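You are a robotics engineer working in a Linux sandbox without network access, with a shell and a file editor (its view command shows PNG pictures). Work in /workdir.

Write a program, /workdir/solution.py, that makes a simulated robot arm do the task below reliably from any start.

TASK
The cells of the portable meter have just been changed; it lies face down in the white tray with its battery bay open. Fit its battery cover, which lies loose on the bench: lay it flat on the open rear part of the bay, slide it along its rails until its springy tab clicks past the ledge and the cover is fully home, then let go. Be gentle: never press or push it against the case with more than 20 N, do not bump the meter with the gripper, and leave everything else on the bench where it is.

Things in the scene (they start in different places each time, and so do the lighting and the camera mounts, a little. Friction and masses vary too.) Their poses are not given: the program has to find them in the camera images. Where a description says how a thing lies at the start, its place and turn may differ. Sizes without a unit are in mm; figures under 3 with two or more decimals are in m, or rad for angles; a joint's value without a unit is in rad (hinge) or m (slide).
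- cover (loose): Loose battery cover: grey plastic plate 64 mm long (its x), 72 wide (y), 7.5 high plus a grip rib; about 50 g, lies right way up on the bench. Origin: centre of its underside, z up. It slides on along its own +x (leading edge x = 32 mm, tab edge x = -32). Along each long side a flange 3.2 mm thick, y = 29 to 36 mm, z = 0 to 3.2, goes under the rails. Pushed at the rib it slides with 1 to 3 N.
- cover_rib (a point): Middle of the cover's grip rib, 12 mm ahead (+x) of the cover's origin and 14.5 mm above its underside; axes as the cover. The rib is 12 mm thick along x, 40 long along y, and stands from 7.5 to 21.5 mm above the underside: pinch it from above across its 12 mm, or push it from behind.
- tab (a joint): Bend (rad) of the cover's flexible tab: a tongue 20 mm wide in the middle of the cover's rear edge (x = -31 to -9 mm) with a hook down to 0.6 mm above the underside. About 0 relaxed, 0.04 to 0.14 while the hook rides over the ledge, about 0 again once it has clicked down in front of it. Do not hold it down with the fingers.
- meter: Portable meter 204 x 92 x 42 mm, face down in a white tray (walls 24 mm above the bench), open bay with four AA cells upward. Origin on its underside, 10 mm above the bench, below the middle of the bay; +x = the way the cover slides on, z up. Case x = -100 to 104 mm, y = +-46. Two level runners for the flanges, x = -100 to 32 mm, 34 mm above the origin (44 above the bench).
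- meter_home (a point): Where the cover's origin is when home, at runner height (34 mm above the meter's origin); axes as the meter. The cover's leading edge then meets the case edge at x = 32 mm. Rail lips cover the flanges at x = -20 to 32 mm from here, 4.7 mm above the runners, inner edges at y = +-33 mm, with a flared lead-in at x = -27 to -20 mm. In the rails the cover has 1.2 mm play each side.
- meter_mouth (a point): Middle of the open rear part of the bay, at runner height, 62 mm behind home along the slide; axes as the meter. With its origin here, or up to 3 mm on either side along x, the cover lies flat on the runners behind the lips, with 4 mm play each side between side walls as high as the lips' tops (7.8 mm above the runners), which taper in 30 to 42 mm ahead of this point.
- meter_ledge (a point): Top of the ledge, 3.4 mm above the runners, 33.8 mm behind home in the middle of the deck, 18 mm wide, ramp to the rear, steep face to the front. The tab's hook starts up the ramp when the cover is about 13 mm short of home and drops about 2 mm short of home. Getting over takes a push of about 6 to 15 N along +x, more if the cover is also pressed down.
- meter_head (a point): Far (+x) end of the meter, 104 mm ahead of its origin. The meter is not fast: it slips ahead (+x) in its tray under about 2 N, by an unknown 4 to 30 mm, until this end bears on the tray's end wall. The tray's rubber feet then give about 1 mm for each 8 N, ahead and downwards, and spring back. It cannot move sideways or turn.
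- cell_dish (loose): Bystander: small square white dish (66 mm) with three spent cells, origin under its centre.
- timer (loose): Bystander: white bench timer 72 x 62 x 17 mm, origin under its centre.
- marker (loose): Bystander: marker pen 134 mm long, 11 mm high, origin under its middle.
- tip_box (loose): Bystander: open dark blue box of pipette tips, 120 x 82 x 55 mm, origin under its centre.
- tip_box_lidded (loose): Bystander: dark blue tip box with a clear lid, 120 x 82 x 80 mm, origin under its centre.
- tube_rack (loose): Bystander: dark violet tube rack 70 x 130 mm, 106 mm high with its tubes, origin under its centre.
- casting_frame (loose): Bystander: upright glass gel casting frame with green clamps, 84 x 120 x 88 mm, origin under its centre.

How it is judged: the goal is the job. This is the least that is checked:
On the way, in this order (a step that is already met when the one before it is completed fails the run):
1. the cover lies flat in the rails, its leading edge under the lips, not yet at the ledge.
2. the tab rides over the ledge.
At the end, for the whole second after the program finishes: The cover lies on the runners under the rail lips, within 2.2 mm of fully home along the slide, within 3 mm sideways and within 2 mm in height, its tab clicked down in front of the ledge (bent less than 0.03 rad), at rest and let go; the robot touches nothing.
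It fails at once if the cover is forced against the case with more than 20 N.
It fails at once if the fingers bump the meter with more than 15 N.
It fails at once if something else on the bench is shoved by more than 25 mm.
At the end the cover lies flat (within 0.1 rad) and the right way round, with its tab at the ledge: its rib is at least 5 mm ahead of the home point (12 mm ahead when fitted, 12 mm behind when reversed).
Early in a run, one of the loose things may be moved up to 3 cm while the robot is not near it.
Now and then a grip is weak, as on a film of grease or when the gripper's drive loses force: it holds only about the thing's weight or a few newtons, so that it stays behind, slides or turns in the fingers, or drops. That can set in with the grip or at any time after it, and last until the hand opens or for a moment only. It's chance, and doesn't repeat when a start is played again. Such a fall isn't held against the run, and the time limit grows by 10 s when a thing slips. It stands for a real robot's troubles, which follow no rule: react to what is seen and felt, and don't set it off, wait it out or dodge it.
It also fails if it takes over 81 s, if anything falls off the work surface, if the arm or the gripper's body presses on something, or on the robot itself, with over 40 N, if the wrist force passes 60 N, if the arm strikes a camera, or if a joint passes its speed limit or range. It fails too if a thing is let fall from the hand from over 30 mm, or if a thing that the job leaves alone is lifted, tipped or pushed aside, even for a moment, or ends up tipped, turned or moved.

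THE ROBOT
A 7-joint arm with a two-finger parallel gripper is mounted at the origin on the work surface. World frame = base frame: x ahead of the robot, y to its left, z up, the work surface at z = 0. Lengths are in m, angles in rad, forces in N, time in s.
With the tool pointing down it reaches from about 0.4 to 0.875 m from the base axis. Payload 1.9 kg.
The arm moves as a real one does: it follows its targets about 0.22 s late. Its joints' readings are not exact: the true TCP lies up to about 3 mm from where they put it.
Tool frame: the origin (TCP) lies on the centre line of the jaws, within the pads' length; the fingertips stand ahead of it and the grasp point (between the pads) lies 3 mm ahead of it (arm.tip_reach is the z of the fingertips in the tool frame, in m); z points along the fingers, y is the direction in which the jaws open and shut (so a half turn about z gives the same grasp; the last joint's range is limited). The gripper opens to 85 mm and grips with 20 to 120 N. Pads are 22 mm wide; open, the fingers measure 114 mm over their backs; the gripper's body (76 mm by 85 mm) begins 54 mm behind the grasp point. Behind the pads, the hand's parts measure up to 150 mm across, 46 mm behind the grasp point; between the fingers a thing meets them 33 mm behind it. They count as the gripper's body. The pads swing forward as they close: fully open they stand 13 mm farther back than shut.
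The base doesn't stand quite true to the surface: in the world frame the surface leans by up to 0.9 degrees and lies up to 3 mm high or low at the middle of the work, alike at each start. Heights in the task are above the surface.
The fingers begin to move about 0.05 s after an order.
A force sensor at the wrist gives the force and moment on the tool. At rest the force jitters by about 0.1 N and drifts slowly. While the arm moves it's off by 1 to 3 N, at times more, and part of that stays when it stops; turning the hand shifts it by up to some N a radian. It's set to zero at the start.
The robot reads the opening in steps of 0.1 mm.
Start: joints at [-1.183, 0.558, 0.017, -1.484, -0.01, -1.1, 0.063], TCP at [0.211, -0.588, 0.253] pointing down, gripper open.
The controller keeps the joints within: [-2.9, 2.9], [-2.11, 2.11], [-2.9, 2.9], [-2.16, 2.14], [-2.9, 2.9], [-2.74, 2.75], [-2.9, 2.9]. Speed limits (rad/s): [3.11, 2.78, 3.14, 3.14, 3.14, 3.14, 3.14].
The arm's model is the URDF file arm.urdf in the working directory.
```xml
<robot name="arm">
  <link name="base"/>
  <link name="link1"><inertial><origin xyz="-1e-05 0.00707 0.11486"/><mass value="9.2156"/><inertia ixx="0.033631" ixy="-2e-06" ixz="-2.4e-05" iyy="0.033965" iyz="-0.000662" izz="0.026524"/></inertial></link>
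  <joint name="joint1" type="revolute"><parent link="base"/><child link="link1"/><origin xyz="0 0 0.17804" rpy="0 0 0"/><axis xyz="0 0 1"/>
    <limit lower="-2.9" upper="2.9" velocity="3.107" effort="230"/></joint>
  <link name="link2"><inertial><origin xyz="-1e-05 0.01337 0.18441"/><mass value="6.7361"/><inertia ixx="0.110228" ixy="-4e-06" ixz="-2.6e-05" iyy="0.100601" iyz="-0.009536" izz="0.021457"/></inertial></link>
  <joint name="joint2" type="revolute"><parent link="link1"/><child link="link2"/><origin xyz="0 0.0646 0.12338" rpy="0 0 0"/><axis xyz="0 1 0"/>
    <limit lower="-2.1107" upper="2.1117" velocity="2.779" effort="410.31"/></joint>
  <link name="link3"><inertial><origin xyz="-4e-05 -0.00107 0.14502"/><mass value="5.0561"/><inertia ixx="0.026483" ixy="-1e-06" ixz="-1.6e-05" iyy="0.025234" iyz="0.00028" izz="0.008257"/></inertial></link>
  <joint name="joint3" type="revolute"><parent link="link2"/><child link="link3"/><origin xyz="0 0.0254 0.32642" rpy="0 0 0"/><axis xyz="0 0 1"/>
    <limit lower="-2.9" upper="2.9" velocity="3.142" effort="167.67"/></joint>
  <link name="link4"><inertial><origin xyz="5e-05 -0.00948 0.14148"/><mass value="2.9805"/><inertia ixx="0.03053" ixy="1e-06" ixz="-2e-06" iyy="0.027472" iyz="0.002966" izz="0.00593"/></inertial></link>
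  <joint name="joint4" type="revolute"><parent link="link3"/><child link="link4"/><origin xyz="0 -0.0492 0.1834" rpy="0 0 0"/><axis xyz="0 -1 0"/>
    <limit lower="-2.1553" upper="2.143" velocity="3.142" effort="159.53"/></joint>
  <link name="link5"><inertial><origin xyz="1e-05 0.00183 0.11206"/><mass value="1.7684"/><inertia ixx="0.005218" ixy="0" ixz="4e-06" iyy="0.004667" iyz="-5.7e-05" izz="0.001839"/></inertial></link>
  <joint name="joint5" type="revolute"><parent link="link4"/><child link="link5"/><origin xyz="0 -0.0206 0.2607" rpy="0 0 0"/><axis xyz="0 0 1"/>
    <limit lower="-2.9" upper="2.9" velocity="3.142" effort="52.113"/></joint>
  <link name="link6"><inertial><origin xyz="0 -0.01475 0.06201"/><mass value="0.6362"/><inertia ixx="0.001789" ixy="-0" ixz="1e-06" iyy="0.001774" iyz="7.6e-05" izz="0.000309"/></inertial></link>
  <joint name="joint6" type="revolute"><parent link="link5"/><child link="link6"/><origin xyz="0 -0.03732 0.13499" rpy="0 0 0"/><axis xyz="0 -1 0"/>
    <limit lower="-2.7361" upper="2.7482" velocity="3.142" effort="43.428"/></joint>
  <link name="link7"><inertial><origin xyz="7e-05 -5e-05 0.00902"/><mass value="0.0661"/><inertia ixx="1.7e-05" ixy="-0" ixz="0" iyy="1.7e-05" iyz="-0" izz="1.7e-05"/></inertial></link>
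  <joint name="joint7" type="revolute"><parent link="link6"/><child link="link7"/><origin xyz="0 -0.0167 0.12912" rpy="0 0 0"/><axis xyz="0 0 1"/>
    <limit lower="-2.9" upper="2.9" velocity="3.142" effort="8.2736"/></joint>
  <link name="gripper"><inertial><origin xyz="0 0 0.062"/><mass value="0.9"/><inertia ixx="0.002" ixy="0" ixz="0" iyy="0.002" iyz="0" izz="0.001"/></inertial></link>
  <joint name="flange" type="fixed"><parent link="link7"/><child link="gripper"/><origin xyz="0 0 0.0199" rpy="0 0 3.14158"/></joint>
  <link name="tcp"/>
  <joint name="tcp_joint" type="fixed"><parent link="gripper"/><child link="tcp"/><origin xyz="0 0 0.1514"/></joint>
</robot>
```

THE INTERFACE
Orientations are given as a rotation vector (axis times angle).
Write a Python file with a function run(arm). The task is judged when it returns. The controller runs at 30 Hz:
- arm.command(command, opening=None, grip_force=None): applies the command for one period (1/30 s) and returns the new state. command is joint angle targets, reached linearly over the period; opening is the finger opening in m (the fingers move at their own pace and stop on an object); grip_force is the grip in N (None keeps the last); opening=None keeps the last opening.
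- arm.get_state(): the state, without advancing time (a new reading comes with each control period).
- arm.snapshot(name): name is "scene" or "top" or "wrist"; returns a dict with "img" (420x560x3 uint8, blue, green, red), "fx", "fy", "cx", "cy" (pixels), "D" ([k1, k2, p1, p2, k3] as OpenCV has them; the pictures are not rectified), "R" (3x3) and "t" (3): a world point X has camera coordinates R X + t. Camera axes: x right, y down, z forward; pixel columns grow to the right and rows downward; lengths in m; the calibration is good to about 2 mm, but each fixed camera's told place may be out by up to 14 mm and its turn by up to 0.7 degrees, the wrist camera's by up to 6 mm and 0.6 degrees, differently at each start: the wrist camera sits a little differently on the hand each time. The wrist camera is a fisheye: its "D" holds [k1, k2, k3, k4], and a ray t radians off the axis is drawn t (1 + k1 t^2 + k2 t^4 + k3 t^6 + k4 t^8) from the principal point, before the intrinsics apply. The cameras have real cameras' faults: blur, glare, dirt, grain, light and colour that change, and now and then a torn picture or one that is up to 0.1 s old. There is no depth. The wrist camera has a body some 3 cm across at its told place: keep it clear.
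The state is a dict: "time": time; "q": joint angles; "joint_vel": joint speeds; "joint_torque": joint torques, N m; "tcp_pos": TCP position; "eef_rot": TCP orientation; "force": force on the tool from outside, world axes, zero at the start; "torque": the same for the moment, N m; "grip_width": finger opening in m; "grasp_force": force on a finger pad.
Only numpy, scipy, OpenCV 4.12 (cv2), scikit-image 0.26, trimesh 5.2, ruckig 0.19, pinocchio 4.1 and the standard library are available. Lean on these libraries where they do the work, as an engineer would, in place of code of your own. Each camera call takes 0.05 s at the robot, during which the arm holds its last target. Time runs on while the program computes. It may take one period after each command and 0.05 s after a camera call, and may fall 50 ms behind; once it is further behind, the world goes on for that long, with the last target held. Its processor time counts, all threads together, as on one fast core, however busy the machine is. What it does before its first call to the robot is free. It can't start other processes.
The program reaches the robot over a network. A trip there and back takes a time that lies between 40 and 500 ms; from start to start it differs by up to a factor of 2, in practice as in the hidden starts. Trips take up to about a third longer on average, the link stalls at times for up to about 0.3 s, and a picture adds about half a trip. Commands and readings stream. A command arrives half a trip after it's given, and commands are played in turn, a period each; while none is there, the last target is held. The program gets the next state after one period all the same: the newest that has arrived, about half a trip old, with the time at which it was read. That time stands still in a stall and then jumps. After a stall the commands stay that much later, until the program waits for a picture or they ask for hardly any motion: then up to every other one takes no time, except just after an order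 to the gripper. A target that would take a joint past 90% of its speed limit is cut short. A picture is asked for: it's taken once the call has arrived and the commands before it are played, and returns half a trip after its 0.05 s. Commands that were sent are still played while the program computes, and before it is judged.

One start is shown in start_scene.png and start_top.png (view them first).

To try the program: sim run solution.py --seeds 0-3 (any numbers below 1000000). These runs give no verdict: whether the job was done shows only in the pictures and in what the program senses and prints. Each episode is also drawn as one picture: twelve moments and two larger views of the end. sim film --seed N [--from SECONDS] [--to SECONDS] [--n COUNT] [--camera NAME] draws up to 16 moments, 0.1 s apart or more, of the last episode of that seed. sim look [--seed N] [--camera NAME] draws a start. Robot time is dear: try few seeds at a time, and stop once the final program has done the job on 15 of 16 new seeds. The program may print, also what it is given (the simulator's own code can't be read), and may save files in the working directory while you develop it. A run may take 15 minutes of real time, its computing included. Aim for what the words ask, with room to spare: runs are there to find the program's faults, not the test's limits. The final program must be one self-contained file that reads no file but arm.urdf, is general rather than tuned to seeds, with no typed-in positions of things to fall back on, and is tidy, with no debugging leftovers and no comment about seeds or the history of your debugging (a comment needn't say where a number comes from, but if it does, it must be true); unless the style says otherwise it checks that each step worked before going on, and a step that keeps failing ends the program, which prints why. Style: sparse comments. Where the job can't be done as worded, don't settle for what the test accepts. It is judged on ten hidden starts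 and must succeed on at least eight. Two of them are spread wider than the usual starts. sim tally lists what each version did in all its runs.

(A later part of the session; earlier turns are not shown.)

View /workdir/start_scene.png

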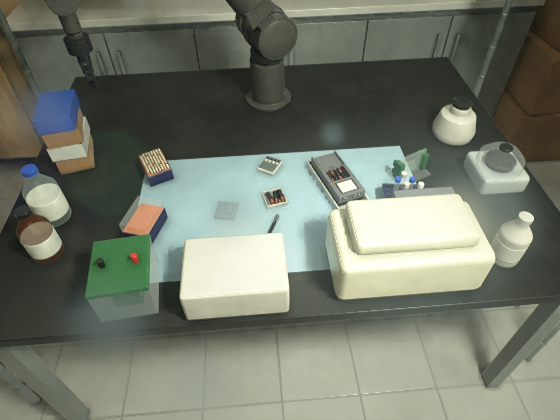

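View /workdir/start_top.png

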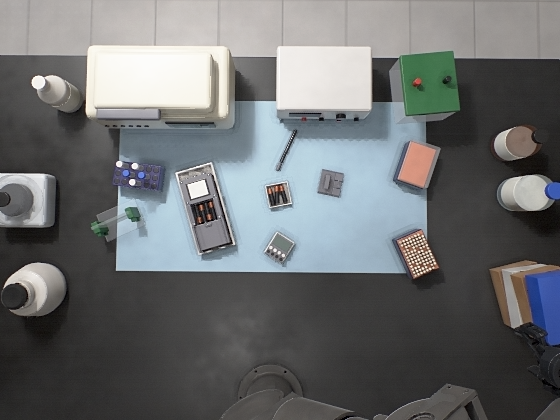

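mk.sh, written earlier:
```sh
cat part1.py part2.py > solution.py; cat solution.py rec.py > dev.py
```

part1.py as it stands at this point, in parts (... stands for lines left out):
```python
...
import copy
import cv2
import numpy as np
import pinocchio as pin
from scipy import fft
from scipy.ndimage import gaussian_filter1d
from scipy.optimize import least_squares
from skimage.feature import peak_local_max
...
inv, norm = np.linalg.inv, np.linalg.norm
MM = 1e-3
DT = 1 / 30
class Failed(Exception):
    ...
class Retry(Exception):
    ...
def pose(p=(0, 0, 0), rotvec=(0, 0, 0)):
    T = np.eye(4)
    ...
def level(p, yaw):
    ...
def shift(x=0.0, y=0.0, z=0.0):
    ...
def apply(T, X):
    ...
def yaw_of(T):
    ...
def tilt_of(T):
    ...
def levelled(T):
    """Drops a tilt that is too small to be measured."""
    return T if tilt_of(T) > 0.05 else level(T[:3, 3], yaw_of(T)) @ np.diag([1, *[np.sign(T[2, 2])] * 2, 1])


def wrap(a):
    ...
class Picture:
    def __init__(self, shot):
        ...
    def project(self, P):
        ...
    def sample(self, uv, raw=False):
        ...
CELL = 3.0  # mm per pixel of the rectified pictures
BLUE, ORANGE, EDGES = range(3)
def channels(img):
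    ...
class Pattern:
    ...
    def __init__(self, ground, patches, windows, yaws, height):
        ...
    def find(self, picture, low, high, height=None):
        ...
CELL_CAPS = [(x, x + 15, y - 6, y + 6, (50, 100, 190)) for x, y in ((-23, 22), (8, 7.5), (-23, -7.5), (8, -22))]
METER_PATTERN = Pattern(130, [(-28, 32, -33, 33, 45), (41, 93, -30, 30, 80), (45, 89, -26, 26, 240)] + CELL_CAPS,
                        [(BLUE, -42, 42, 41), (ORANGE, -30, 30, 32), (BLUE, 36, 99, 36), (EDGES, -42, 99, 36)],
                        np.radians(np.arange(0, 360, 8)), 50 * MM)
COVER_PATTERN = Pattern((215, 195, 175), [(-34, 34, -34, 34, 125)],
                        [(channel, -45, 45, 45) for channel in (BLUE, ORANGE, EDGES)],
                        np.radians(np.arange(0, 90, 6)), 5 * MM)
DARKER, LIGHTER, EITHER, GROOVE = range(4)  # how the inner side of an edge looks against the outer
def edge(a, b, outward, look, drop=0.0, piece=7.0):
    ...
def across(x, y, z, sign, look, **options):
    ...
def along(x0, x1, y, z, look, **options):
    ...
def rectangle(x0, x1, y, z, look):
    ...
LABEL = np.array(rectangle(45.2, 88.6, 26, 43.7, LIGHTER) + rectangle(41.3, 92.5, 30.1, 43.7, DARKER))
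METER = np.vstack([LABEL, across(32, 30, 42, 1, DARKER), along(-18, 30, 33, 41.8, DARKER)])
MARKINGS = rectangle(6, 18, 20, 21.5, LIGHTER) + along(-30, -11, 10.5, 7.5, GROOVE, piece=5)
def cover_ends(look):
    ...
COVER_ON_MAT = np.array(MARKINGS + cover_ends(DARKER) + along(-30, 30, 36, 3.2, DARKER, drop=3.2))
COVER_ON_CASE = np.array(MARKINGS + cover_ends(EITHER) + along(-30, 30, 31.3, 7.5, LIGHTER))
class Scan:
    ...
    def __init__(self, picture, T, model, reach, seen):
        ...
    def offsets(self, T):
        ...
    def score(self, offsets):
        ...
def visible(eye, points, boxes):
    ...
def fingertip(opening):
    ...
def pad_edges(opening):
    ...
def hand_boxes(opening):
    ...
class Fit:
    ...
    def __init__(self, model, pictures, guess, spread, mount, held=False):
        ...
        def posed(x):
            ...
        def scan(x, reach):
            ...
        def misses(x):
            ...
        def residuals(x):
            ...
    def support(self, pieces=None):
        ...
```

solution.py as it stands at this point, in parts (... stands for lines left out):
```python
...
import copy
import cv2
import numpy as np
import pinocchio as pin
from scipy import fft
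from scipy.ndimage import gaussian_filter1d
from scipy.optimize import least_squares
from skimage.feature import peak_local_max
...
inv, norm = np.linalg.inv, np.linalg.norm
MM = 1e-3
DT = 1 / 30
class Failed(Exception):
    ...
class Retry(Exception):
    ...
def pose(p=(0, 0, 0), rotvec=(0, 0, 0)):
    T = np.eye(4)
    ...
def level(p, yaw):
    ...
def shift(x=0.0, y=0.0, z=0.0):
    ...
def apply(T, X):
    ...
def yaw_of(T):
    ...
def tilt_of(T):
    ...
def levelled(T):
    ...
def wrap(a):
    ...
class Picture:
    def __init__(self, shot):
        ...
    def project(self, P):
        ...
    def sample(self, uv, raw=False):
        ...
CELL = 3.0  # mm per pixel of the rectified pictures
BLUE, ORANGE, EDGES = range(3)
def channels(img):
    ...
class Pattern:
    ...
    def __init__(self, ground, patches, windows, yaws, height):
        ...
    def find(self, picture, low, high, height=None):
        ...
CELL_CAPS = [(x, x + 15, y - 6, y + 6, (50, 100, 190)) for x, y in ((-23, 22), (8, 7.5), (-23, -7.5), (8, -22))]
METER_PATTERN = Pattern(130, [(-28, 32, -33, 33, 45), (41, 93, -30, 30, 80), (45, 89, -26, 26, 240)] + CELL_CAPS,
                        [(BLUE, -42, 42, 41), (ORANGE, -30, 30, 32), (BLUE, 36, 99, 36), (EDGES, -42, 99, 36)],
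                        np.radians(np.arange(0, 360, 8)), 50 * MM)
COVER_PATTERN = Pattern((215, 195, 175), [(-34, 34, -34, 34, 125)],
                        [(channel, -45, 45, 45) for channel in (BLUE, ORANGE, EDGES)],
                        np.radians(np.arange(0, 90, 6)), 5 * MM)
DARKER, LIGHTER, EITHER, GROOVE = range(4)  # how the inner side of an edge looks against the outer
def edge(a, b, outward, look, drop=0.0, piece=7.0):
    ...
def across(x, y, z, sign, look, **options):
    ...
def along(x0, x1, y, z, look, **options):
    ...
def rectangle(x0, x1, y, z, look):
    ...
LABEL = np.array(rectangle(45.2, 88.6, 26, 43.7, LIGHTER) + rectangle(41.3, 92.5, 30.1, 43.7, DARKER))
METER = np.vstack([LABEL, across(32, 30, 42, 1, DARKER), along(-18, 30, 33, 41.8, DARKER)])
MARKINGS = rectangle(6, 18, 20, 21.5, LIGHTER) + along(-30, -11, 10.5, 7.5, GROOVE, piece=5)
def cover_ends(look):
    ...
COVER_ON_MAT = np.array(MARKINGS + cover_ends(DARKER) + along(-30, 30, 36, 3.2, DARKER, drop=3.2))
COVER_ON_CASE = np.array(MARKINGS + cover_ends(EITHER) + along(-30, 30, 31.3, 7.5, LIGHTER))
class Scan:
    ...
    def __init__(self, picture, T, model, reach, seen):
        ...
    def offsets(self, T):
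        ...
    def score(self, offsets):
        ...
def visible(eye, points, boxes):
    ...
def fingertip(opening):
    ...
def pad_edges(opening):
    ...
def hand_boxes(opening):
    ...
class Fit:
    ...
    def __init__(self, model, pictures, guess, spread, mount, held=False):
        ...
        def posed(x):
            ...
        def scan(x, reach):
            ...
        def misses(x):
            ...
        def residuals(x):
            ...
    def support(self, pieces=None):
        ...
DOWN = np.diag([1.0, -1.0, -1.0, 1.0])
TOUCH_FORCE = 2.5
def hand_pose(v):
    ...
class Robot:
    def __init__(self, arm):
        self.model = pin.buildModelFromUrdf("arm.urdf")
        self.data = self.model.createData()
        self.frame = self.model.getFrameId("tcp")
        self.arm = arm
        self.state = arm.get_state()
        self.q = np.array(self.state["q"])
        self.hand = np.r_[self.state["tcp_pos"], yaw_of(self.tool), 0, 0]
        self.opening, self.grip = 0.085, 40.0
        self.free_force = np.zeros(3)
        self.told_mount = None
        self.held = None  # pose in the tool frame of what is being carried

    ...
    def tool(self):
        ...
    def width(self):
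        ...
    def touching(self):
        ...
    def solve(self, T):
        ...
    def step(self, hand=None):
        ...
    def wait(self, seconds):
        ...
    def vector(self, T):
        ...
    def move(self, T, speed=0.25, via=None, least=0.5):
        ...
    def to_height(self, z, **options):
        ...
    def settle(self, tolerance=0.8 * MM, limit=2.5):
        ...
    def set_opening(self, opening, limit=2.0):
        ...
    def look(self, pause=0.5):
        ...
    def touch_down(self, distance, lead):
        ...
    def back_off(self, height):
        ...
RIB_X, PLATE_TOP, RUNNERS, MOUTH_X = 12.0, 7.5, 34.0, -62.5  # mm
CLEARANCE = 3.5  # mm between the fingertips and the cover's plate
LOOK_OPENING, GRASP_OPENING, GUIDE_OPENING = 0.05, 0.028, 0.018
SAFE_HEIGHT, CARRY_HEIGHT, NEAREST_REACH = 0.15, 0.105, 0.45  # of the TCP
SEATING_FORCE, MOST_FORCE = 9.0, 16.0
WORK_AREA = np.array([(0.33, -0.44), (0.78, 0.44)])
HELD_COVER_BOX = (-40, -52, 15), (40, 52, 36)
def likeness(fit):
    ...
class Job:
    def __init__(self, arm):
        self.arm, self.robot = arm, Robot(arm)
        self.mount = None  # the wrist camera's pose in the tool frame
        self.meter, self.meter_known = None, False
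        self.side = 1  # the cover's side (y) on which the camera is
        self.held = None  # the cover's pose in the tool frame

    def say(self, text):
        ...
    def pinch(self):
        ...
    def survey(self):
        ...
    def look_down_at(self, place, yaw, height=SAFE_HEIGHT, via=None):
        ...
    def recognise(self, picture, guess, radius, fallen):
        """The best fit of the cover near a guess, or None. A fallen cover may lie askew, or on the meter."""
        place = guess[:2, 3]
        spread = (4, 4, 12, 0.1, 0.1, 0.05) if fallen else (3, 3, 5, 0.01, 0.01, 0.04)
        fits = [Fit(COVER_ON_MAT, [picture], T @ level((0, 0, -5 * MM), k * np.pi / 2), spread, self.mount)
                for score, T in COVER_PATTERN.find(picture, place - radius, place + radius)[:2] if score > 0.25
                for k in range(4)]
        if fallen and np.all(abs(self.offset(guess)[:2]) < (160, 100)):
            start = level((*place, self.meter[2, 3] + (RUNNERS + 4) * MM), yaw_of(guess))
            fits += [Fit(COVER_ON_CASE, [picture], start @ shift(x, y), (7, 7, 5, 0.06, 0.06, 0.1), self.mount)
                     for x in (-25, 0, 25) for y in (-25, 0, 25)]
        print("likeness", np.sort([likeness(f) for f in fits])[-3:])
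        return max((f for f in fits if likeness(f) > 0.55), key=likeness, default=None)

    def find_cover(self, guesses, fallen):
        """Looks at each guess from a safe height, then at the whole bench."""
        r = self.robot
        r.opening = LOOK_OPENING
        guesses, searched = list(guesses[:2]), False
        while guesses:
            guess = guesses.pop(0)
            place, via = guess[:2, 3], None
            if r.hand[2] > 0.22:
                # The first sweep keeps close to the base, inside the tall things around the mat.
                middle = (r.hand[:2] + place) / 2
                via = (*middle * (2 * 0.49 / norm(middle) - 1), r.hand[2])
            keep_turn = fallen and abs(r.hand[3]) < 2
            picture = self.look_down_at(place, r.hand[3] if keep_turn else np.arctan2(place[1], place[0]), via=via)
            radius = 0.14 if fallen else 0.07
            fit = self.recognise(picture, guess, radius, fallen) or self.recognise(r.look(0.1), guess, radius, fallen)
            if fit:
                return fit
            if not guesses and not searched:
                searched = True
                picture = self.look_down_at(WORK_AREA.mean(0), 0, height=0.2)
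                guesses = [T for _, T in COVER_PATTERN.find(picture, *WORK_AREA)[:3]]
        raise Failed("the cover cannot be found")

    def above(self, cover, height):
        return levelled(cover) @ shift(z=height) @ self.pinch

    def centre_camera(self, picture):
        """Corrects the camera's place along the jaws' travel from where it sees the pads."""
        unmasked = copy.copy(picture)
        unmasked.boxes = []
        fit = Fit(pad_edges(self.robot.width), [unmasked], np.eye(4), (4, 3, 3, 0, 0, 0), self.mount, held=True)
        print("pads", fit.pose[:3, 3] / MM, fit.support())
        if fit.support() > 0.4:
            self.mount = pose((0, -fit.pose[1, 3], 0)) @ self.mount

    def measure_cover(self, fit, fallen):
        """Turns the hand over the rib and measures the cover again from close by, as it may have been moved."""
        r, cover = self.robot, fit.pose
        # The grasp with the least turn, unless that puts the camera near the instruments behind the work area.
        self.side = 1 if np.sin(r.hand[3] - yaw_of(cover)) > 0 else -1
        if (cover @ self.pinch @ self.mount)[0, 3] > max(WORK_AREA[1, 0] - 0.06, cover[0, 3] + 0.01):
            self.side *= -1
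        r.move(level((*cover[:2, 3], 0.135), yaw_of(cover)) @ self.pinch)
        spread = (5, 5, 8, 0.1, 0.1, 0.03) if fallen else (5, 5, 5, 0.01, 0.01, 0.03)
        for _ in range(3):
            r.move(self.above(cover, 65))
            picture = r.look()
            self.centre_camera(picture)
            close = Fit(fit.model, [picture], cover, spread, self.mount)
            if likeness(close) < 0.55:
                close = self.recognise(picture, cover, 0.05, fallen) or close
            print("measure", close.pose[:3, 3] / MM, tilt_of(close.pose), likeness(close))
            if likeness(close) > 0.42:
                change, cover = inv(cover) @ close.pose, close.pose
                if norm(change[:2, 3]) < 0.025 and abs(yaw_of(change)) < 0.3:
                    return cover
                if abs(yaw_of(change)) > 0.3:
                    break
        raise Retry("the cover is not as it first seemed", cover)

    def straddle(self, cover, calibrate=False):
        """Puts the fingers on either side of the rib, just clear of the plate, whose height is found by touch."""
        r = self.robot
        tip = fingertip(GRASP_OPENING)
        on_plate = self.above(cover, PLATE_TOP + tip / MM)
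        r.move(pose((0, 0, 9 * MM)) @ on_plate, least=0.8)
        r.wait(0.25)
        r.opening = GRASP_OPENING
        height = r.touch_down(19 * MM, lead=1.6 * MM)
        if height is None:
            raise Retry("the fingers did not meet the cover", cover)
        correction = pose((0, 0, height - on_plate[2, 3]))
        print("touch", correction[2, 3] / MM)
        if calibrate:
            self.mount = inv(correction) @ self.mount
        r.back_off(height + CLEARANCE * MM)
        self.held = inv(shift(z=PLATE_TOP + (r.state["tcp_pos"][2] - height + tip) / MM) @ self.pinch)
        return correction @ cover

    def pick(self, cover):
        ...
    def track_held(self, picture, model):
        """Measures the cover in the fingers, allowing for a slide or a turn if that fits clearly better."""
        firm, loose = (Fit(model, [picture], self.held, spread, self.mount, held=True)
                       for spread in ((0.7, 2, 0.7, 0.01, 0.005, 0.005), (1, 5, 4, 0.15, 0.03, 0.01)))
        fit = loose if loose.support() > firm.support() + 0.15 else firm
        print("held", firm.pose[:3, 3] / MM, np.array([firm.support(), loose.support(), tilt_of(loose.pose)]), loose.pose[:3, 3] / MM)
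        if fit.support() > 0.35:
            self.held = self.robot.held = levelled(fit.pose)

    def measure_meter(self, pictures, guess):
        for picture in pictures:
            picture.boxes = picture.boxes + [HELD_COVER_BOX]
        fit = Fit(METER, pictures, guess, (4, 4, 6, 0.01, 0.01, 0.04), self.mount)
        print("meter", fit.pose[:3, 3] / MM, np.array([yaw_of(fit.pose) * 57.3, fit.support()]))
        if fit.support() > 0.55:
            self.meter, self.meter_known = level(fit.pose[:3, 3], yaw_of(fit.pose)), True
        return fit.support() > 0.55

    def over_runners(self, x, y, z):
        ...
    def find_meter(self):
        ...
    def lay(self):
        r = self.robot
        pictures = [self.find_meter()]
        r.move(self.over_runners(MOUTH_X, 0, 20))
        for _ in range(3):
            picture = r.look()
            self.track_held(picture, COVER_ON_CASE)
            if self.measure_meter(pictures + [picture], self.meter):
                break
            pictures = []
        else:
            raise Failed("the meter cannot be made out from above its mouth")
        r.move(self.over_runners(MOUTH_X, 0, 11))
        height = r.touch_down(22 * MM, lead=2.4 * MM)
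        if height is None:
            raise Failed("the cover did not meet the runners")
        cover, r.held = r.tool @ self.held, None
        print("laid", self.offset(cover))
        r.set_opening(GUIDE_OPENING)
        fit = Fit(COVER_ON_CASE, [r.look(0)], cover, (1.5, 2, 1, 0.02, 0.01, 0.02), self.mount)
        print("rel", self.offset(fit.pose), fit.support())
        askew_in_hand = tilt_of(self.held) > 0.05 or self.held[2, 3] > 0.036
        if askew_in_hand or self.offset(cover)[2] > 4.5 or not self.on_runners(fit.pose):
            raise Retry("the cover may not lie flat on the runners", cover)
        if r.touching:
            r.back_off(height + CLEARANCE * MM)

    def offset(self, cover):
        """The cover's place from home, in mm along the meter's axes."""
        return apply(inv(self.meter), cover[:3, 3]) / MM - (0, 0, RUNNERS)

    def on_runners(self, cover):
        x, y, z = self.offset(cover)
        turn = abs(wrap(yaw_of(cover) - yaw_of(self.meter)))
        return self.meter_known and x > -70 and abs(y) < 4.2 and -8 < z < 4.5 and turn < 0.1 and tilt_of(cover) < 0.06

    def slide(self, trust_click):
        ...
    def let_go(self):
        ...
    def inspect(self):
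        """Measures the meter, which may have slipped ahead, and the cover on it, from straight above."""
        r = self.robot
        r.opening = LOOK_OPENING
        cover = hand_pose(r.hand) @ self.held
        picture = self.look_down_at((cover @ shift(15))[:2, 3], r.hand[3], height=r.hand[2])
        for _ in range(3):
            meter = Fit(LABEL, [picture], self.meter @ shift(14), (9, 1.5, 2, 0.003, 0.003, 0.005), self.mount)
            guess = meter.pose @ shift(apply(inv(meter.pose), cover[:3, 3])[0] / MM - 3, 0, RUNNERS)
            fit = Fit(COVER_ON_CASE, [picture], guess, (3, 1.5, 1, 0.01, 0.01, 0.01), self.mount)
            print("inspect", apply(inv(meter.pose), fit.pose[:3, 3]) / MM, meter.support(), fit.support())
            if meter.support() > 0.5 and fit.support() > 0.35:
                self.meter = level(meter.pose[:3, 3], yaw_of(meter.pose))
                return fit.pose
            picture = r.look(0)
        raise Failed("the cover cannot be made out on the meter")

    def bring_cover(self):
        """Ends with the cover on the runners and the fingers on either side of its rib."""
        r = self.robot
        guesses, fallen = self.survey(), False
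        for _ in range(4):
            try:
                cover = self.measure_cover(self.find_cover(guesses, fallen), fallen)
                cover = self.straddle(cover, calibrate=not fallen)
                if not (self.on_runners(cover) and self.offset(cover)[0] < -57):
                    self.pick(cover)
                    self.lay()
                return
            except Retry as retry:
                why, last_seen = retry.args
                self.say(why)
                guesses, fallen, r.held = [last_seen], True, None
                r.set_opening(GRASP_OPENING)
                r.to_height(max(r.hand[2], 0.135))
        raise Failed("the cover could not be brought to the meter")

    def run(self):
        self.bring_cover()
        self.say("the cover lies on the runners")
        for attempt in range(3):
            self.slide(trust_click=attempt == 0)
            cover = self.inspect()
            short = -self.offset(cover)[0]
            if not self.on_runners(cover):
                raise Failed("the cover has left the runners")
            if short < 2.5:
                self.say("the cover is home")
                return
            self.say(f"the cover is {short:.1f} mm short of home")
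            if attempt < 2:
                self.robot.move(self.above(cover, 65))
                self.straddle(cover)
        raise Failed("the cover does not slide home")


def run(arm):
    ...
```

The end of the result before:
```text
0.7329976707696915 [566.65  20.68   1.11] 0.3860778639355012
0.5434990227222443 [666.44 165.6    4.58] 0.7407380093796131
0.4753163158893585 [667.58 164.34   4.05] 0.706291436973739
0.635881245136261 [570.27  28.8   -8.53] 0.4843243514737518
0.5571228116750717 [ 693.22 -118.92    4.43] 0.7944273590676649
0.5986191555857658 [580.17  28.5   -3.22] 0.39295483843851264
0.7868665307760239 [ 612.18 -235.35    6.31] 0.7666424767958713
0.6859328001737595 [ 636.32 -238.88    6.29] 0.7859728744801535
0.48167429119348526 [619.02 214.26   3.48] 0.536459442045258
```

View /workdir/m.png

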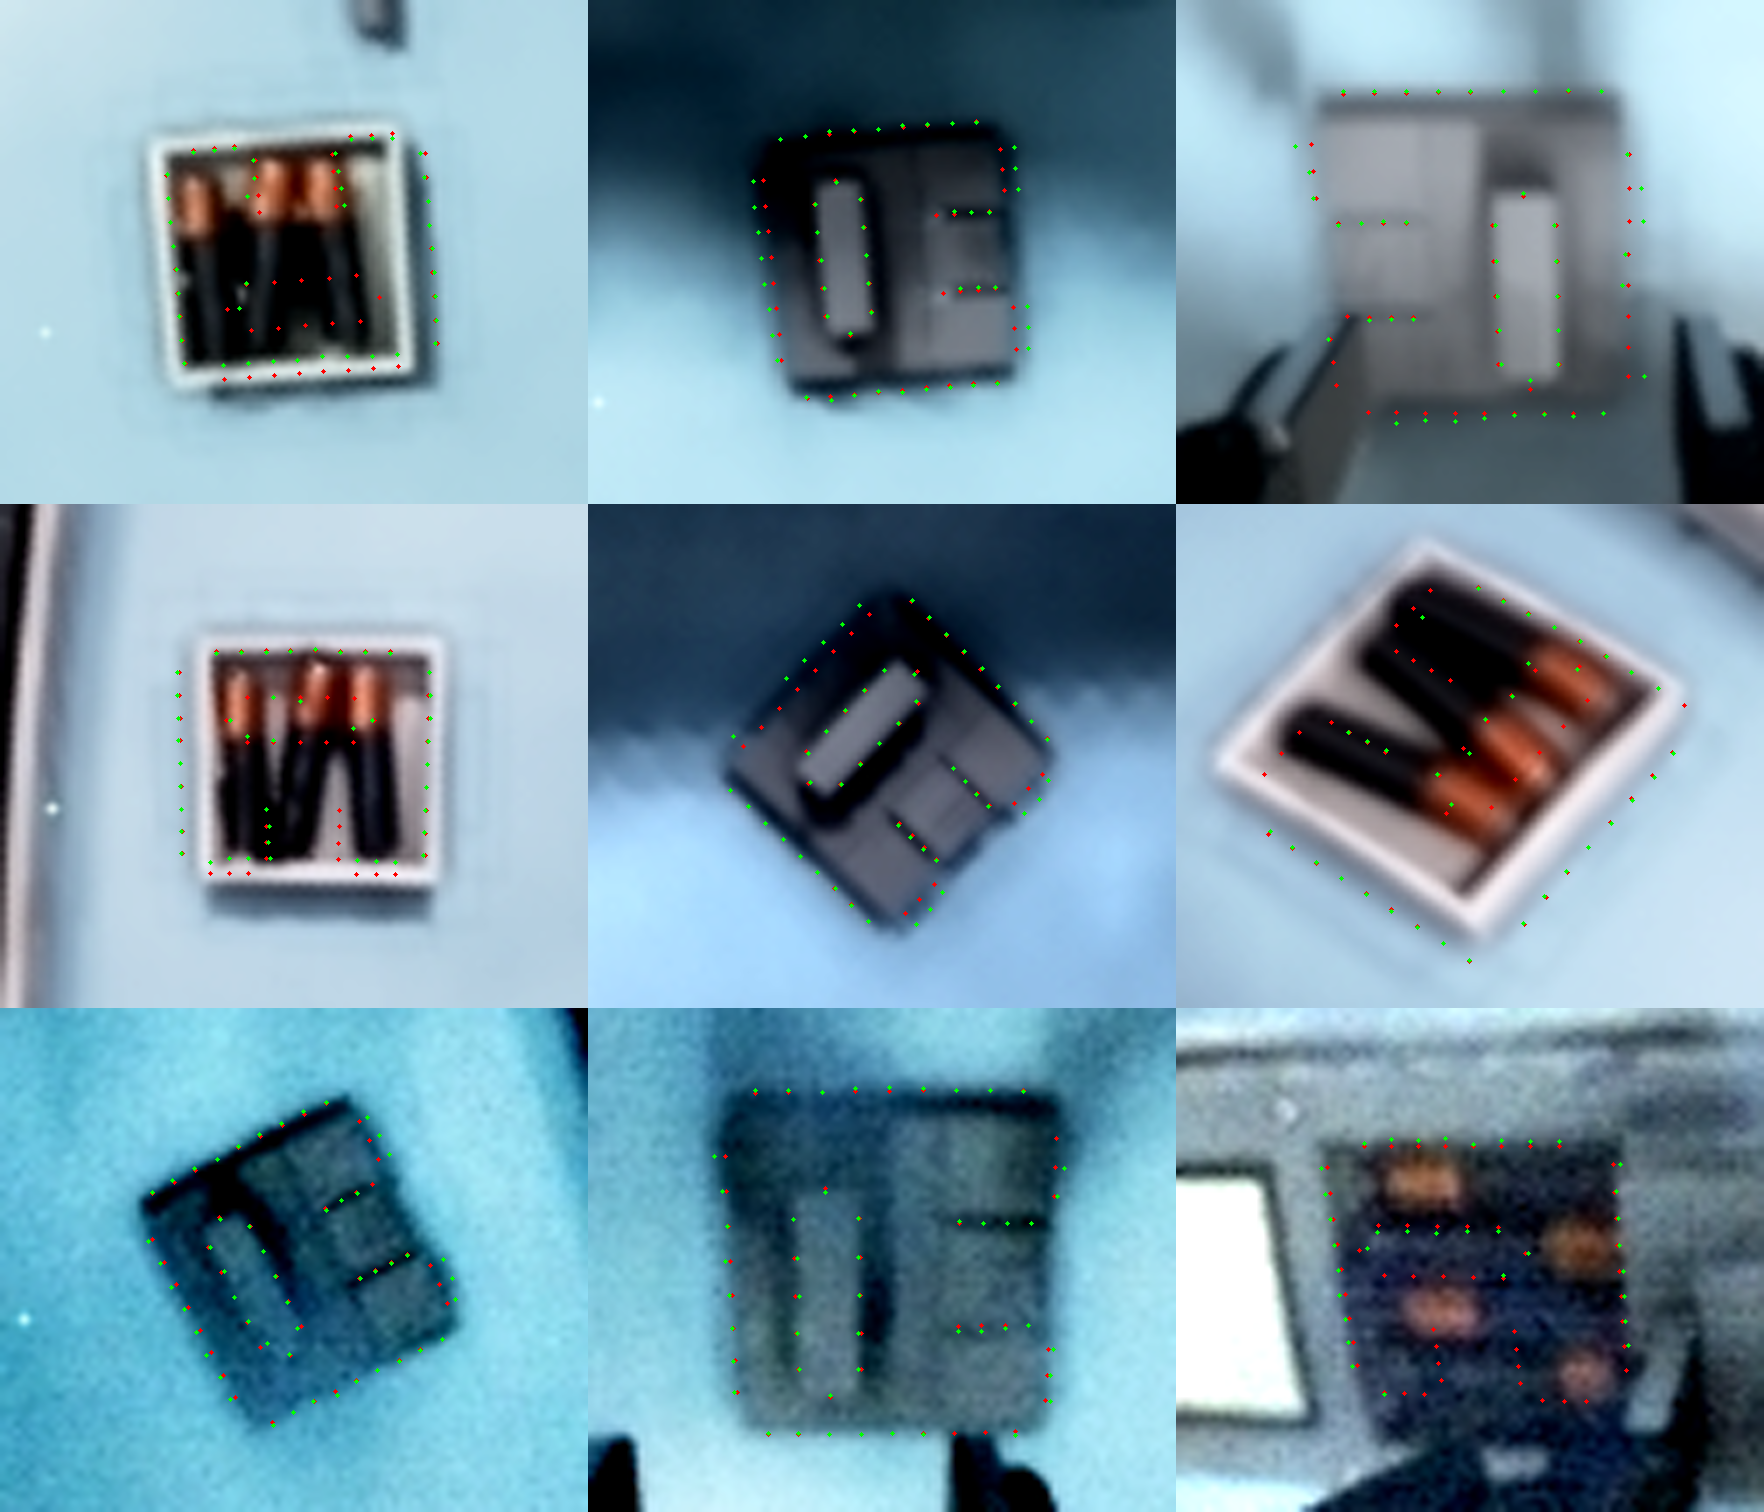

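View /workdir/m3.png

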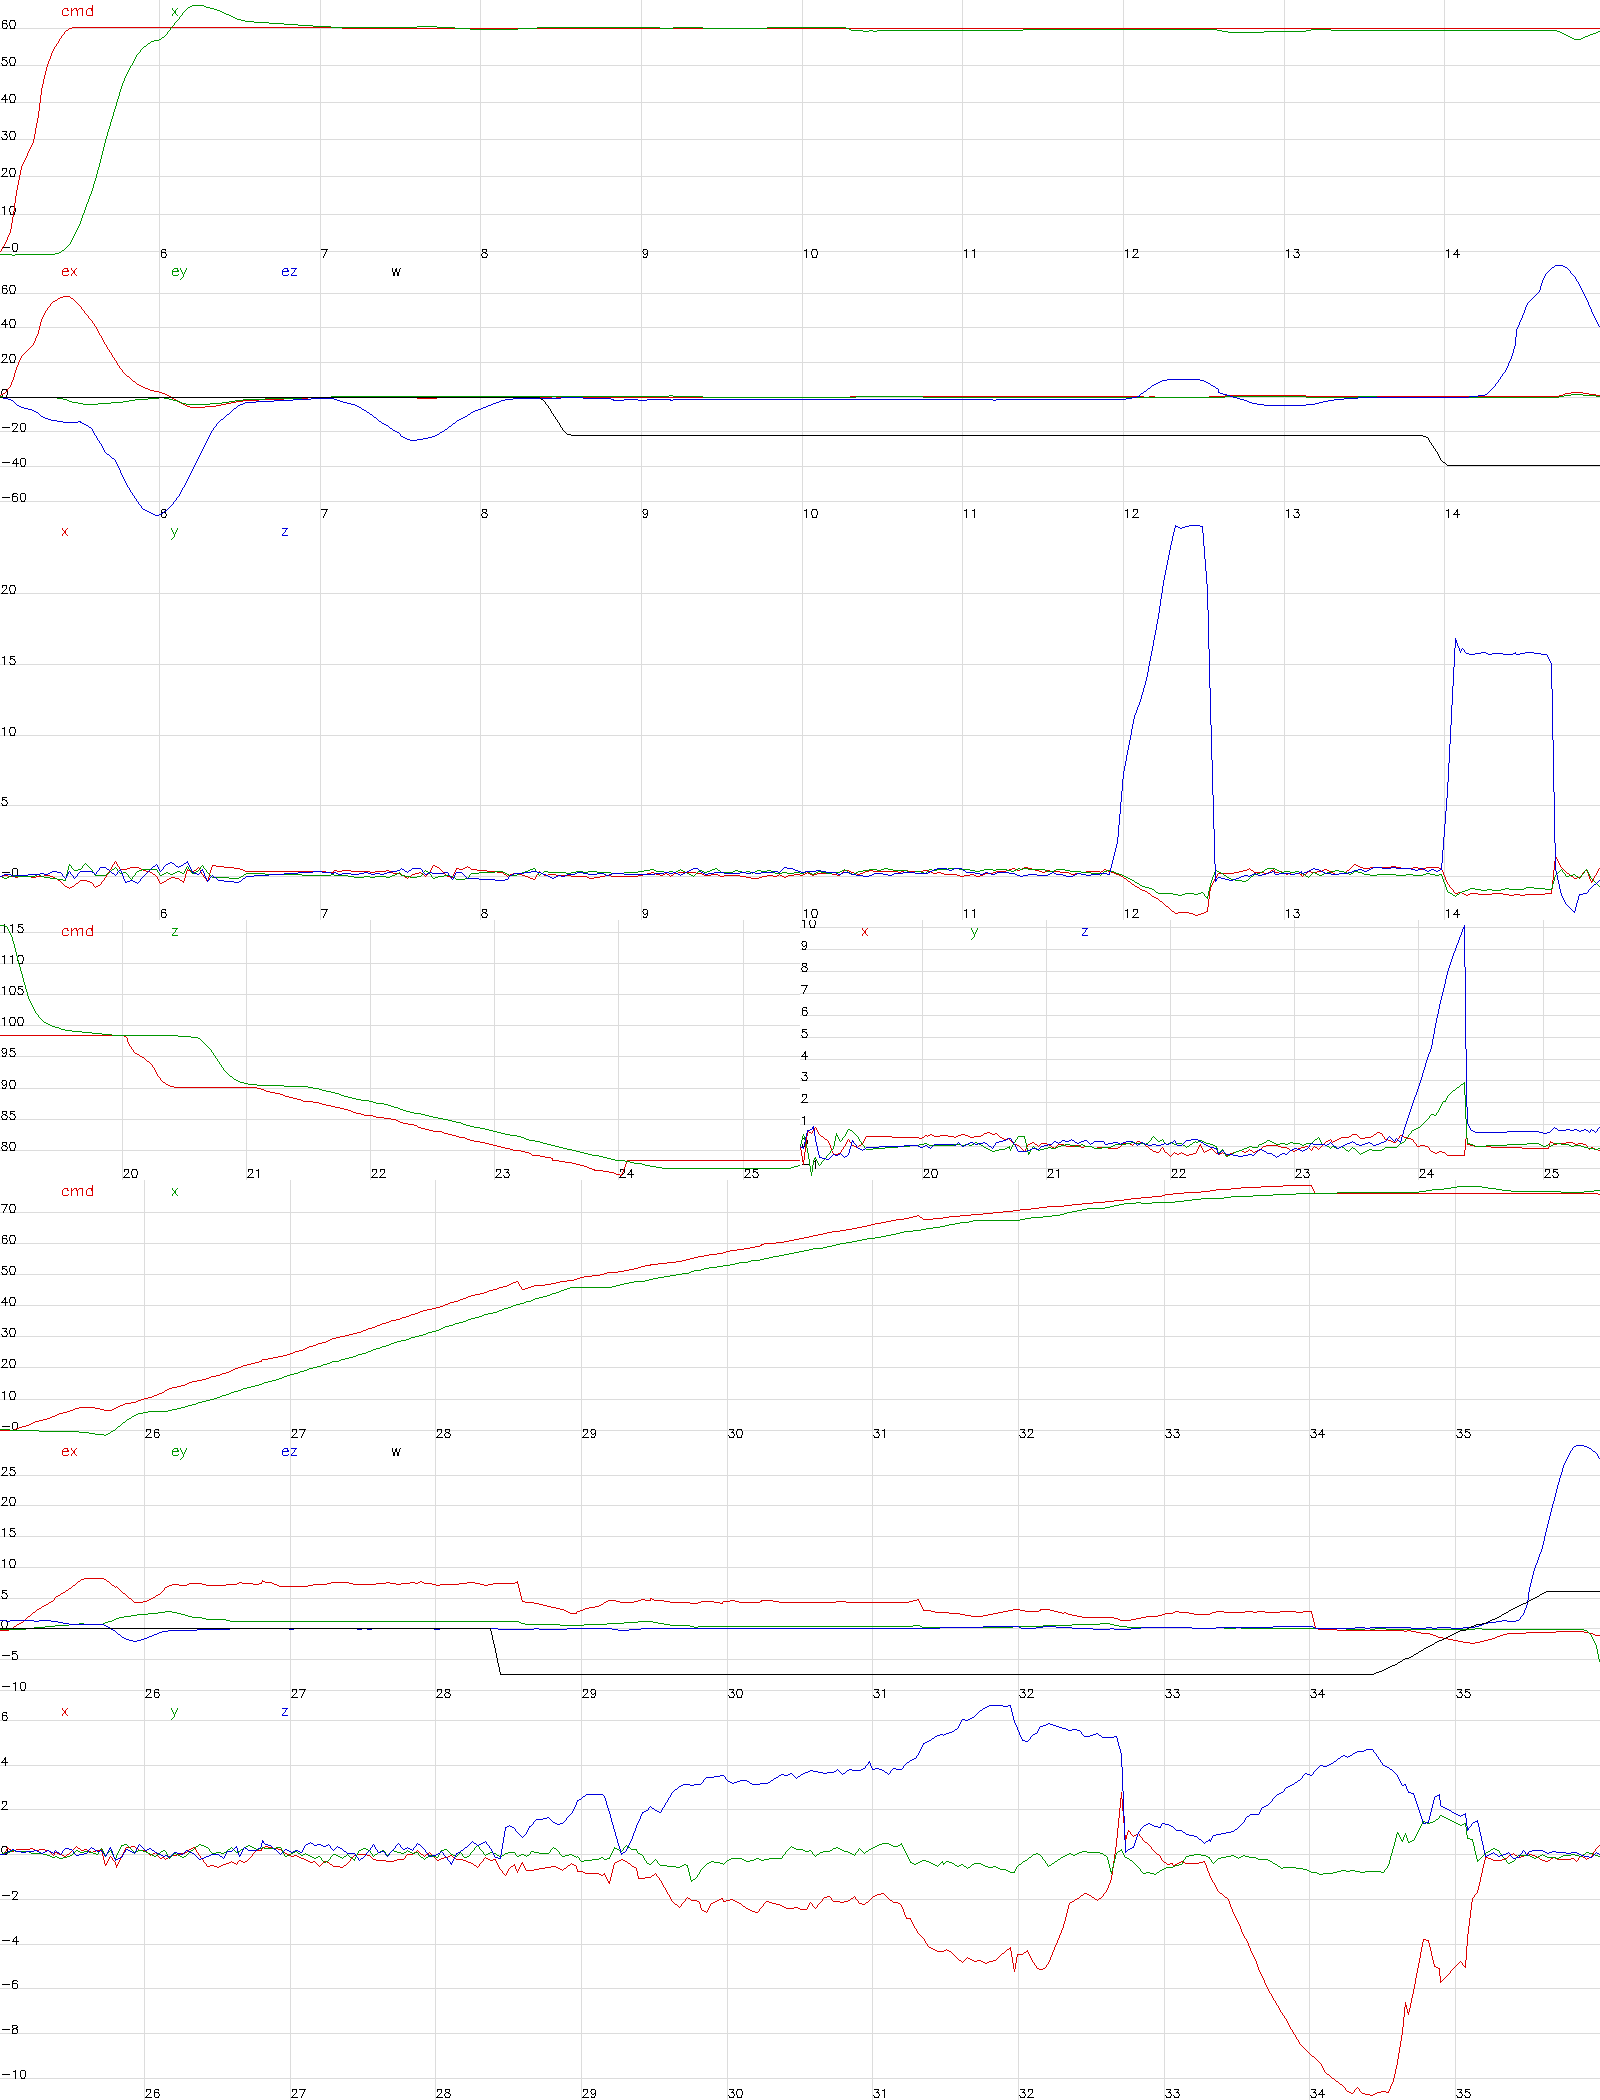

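```bash
cd /workdir; python - <<'E'
s=open('part2.py').read()
def rep(a,b):
    global s
    assert a in s,a
    s=s.replace(a,b)
def block(a,b,new):
    global s
    i=s.index(a);j=s.index(b,i);s=s[:i]+new+s[j:]
block("    def centre_camera","    def measure_cover",'''    def calibrate(self, picture):
        """Corrects the camera's place on the hand from the clearest sight of the pads so far."""
        unmasked, told = copy.copy(picture), self.robot.told_mount
        unmasked.boxes = []
        fit = Fit(pad_edges(self.robot.width), [unmasked], np.eye(4), (4, 3, 3, 0, 0, 0), told, held=True)
        print("pads", fit.pose[:3, 3] / MM, fit.support())
        if fit.support() > self.mount_support:
            self.mount, self.mount_support = inv(fit.pose) @ told, fit.support()

''')
rep("self.centre_camera(picture)","self.calibrate(picture)")
rep("            radius = 0.14 if fallen","            self.calibrate(picture)\n            radius = 0.14 if fallen")
rep("        self.meter, self.meter_known","        self.mount_support = 0.45\n        self.meter, self.meter_known")
rep("def straddle(self, cover, calibrate=False)","def straddle(self, cover)")
rep("r.touch_down(19 * MM, lead=1.6 * MM)","r.touch_down(22 * MM, lead=1.3 * MM)")
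block("        correction = pose","        r.back_off",'        print("touch", (height - on_plate[2, 3]) / MM)\n')
rep("        return correction @ cover\n","")
rep('''                cover = self.straddle(cover, calibrate=not fallen)
                if not (self.on_runners(cover) and self.offset(cover)[0] < -57):''','''                self.straddle(cover)
                if not (self.between_walls(cover) and self.offset(cover)[0] < -58):''')
block("    def on_runners","    def slide",'''    def between_walls(self, cover):
        x, y, _ = self.offset(cover)
        turn = abs(wrap(yaw_of(cover) - yaw_of(self.meter)))
        return self.meter_known and x > -68 and abs(y) < 4.2 and turn < 0.1

''')
s=s.replace("self.on_runners","self.between_walls")
rep("tilt_of(self.held) > 0.05 or self.held[2, 3] > 0.036","tilt_of(self.held) > 0.05 or self.held[2, 3] > 0.037")
rep("self.offset(cover)[2] > 4.5","self.offset(cover)[2] > 6")
rep("firm.support() + 0.15","firm.support() + 0.2")
block("        fits = [Fit(COVER_ON_MAT","        if fallen and np.all",'''        fits = []
        for score, T in COVER_PATTERN.find(picture, place - radius, place + radius)[:2]:
            turns = sorted((Fit(COVER_ON_MAT, [picture], T @ level((0, 0, -5 * MM), k * np.pi / 2), spread, self.mount)
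                            for k in range(4)), key=likeness)
            print("likeness", np.array([score] + [likeness(f) for f in turns]))
            if score > 0.25 and likeness(turns[3]) > likeness(turns[2]) + 0.15:
                fits.append(turns[3])
''')
rep('''        print("likeness", np.sort([likeness(f) for f in fits])[-3:])\n''','''            print("on meter", np.sort([likeness(f) for f in fits])[-4:])\n''')
rep("likeness(f) > 0.55), key","likeness(f) > (0.56 if fallen else 0.48)), key")
rep("list(guesses[:2])","list(guesses[:3])")
rep("0.085, 40.0","0.085, 30.0")
rep('''            guess = meter.pose @ shift(apply(inv(meter.pose), cover[:3, 3])[0] / MM - 3, 0, RUNNERS)
            fit = Fit(COVER_ON_CASE, [picture], guess, (3, 1.5, 1, 0.01, 0.01, 0.01), self.mount)
''','''            places = -2, apply(inv(meter.pose), cover[:3, 3])[0] / MM - 3, MOUTH_X
            fit = max((Fit(COVER_ON_CASE, [picture], meter.pose @ shift(x, 0, RUNNERS), (3, 1.5, 1, 0.01, 0.01, 0.01),
                           self.mount) for x in places), key=likeness)
''')
open('part2.py','w').write(s)
s=open('part1.py').read()
rep("tilt_of(T) > 0.05","tilt_of(T) > 0.1")
open('part1.py','w').write(s)
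E
sh mk.sh; sim run dev.py --seeds 3,27,4,5,7,9
```

```text
seed 3: ran (45.82 s, 0.59 s of it while the program computed)
  peaks (forces smoothed over 0.04 s; joint_speed as a share of its limit): {'wrist_N': 11.08, 'joint_speed': 0.66}
  printed:
    pads [-0.   -0.68 -2.64] 0.8638473736916865
    likeness [0.73 0.28 0.36 0.37 0.46]
    likeness [0.09 0.01 0.05 0.06 0.08]
    likeness [0.73 0.31 0.36 0.37 0.44]
    likeness [0.1  0.07 0.1  0.1  0.1 ]
    pads [ 0.02 -0.73 -2.82] 0.8691919246071323
    likeness [0.55 0.21 0.24 0.31 0.76]
    likeness [0.2  0.03 0.05 0.05 0.06]
    pads [ 1.42 -0.71 -1.8 ] 0.8315135943598948
    measure [667.42 164.95   0.98] 0.0020886563125786487 0.6742152156194814
    touch -2.967441527401783
    held [ -0.44 -11.87  32.47] [0.71 0.72 0.06] [ -1.13 -12.04  32.1 ]
    score 0.7720323950052261
    meter [ 543.53 -204.45    8.65] [2.79 0.96]
    held [  0.42 -11.5   32.6 ] [0.55 0.58 0.05] [ -0.31 -11.54  32.64]
    meter [ 543.36 -204.58    9.52] [3.09 0.95]
    laid [-62.68   0.17   2.52]
    rel [-61.95  -0.14   2.65] 0.6714250381703007
     30.6 s  the cover lies on the runners
     41.0 s  pushed to 9.0 N, after a clear click
    0.029179914216485428 9.02674962926433 [-9.03 -0.2   3.45] 0.0 [0.09 0.   0.  ]
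    inspect [-0.91 -0.37 34.44] 0.9756809725858403 0.6977566191445685
     44.3 s  the cover is home
    d/r2309.pkl
seed 27: ran (43.64 s, 0.77 s of it while the program computed)
  peaks (forces smoothed over 0.04 s; joint_speed as a share of its limit): {'wrist_N': 13.61, 'joint_speed': 0.64}
  printed:
    pads [0.34 2.73 0.62] 0.9791708122666617
    likeness [0.64 0.36 0.38 0.42 0.44]
    likeness [0.25 0.01 0.01 0.01 0.01]
    likeness [0.64 0.35 0.36 0.42 0.45]
    likeness [0.25 0.01 0.01 0.01 0.01]
    pads [0.72 2.71 0.6 ] 0.9773477360590037
    likeness [0.55 0.31 0.31 0.32 0.69]
    likeness [0.43 0.07 0.08 0.08 0.09]
    pads [0.78 2.63 0.82] 0.947535938202085
    measure [ 694.32 -114.58    7.98] 0.001982974784217834 0.6295850182087381
    touch -6.059572827637818
    held [ -1.93 -11.44  32.28] [0.6  0.63 0.07] [ -2.81 -11.57  32.56]
    score 0.682129830121994
    meter [609.32 155.09   6.12] [-5.55  0.94]
    held [ -1.72 -11.28  32.6 ] [0.69 0.73 0.03] [ -2.55 -11.31  33.92]
    meter [609.51 154.78   5.74] [-5.29  0.84]
    laid [-62.38  -0.27   1.27]
    rel [-61.6   -0.7    1.31] 0.6592923367433493
     30.0 s  the cover lies on the runners
     38.7 s  pushed to 9.1 N, after a clear click
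    0.0069703529395150066 9.094203797077366 [-9.09  2.05  3.05] 0.0 [0.07 0.   0.  ]
    inspect [-0.59  0.7  33.9 ] 0.9555913389504402 0.7757679540543292
     42.0 s  the cover is home
    d/r2792.pkl
seed 4: ran (38.18 s, 0.55 s of it while the program computed)
  peaks (forces smoothed over 0.04 s; joint_speed as a share of its limit): {'wrist_N': 15.51, 'joint_speed': 0.59}
  printed:
    pads [ 1.76 -0.52  1.27] 0.9155722382667237
    likeness [0.88 0.19 0.23 0.33 0.79]
    pads [ 2.33 -0.55  1.01] 0.8649108220411376
    likeness [0.7  0.18 0.25 0.28 0.44]
    likeness [0.32 0.   0.   0.02 0.04]
    measure [541.83 162.94  -9.78] 0.007565892667830386 0.17427753558872255
    pads [ 2.33 -0.56  1.  ] 0.8528497989788533
    likeness [0.71 0.21 0.27 0.29 0.51]
    likeness [0.3  0.   0.   0.02 0.02]
    measure [548.95 149.55  -7.18] 0.008017433844924236 0.5105993981554008
    touch 5.182072103108091
    held [ 1.53 11.57 32.83] [0.73 0.8  0.06] [-0.06 11.32 36.06]
    score 0.7089915871620178
    meter [ 593.19 -172.61    7.76] [-1.96  0.94]
    held [ 1.59 11.7  33.47] [0.83 0.92 0.02] [ 0.51 11.62 35.92]
    meter [ 593.39 -172.61    7.35] [-1.97  0.91]
    laid [-62.34   0.1    3.01]
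    rel [-62.66   0.74   2.31] 0.8147978653648944
     23.3 s  the cover lies on the runners
     33.2 s  pushed to 9.1 N, after a clear click
    0.021014787116223704 9.130012276308639 [-9.13 -1.18  3.76] 0.0 [ 0.09 -0.    0.  ]
    inspect [-1.17 -0.01 34.09] 0.9751144411782307 0.7823865875766752
     36.6 s  the cover is home
    d/r1063.pkl
seed 5: ran (36.73 s, 0.4 s of it while the program computed)
  peaks (forces smoothed over 0.04 s; joint_speed as a share of its limit): {'wrist_N': 15.83, 'joint_speed': 0.65}
  printed:
    pads [4.63 0.76 0.49] 0.7954485368051853
    likeness [0.87 0.28 0.28 0.32 0.83]
    pads [4.73 0.56 0.56] 0.7590648123535664
    measure [ 513.79 -194.35   -2.82] 0.003490758983876348 0.724116003119675
    touch 4.725333981428076
    held [ 0.63 11.94 32.53] [0.65 0.68 0.04] [-0.37 12.02 34.7 ]
    score 0.7335188984870911
    meter [550.27 189.59   5.05] [-8.33  0.98]
    held [ 0.72 11.56 32.97] [0.67 0.74 0.12] [-0.71 11.72 33.24]
    meter [550.75 189.6    4.25] [-8.45  0.94]
    laid [-62.61   0.38   2.22]
    rel [-63.39   0.72   1.57] 0.7885700308609179
     21.4 s  the cover lies on the runners
     31.9 s  pushed to 9.0 N, after a clear click
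    0.02952989265367338 9.007386388557968 [-9.01  0.99  2.96] 0.0 [0.09 0.   0.  ]
    inspect [-0.32  0.01 34.57] 0.9662109133949982 0.620698391469664
     35.2 s  the cover is home
    d/r1335.pkl
seed 7: ran (21.68 s, 0.52 s of it while the program computed)
  peaks (forces smoothed over 0.04 s; joint_speed as a share of its limit): {'wrist_N': 14.75, 'joint_speed': 0.46}
  printed:
    pads [-0.62 -2.47 -1.8 ] 0.9818946012051184
    likeness [0.87 0.25 0.28 0.33 0.91]
    likeness [0.15 0.04 0.07 0.07 0.07]
    pads [-0.51 -2.82 -1.66] 0.9099851400859731
    likeness [0.71 0.32 0.35 0.37 0.73]
    measure [545.47 239.31  -5.18] 0.0013313732981972853 0.7269736164483855
    touch 2.1336850837842984
    held [ 1.51 12.02 32.68] [0.69 0.77 0.1 ] [ 0.24 11.98 33.47]
    score 0.5114359110593796
    meter [ 600.24 -168.23   10.28] [-9.86  0.7 ]
    held [ 2.53 11.7  32.8 ] [0.72 0.74 0.02] [ 2.27 11.74 32.76]
    meter [ 600.66 -168.27    9.87] [-9.9   0.37]
    held [ 2.51 11.65 32.85] [0.73 0.74 0.02] [ 2.3  11.71 32.72]
    meter [ 596.31 -170.32   17.34] [-9.22  0.49]
    held [ 2.49 11.7  32.92] [0.74 0.75 0.02] [ 2.24 11.76 32.84]
    meter [ 594.57 -171.26   19.13] [-8.44  0.5 ]
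     20.2 s  giving up: the meter cannot be made out from above its mouth
    d/r2625.pkl
seed 9: ran (36.28 s, 0.38 s of it while the program computed)
  peaks (forces smoothed over 0.04 s; joint_speed as a share of its limit): {'wrist_N': 19.41, 'joint_speed': 0.61}
  printed:
    pads [-0.05  1.71 -1.48] 0.8641592408340109
    likeness [0.81 0.28 0.29 0.32 0.84]
    likeness [0.35 0.3  0.36 0.36 0.49]
    pads [-0.06  1.56 -2.24] 0.913731916856863
    measure [529.17 -87.35  -2.49] 0.0059341846317840985 0.7398975133357337
    touch 3.157462008007487
    held [-0.53 11.52 32.13] [0.71 0.71 0.03] [-0.76 11.45 31.51]
    score 0.7038869485259056
    meter [614.72 218.84   5.6 ] [8.83 0.95]
    held [ 0.59 11.75 32.51] [0.61 0.61 0.05] [ 0.59 11.78 34.54]
    meter [614.65 218.66   5.91] [8.8  0.91]
    laid [-62.66   0.59   1.32]
    rel [-62.94   1.33   0.78] 0.5411368733023947
     22.6 s  the cover lies on the runners
     31.4 s  pushed to 9.2 N, after a clear click
    0.013115840178053631 9.241164655853575 [-9.24  0.88  4.02] 0.0 [ 0.08 -0.    0.  ]
    inspect [-0.49  1.09 34.49] 0.8483911216028653 0.46222179293851295
     34.7 s  the cover is home
    d/r23.pkl
seed 3 drawn, picture: /workdir/pics/film_21_3.png
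seed 4 drawn, picture: /workdir/pics/film_21_4.png
seed 5 drawn, picture: /workdir/pics/film_21_5.png
seed 7 drawn, picture: /workdir/pics/film_21_7.png
seed 9 drawn, picture: /workdir/pics/film_21_9.png
seed 27 drawn, picture: /workdir/pics/film_21_27.png
6 run
```

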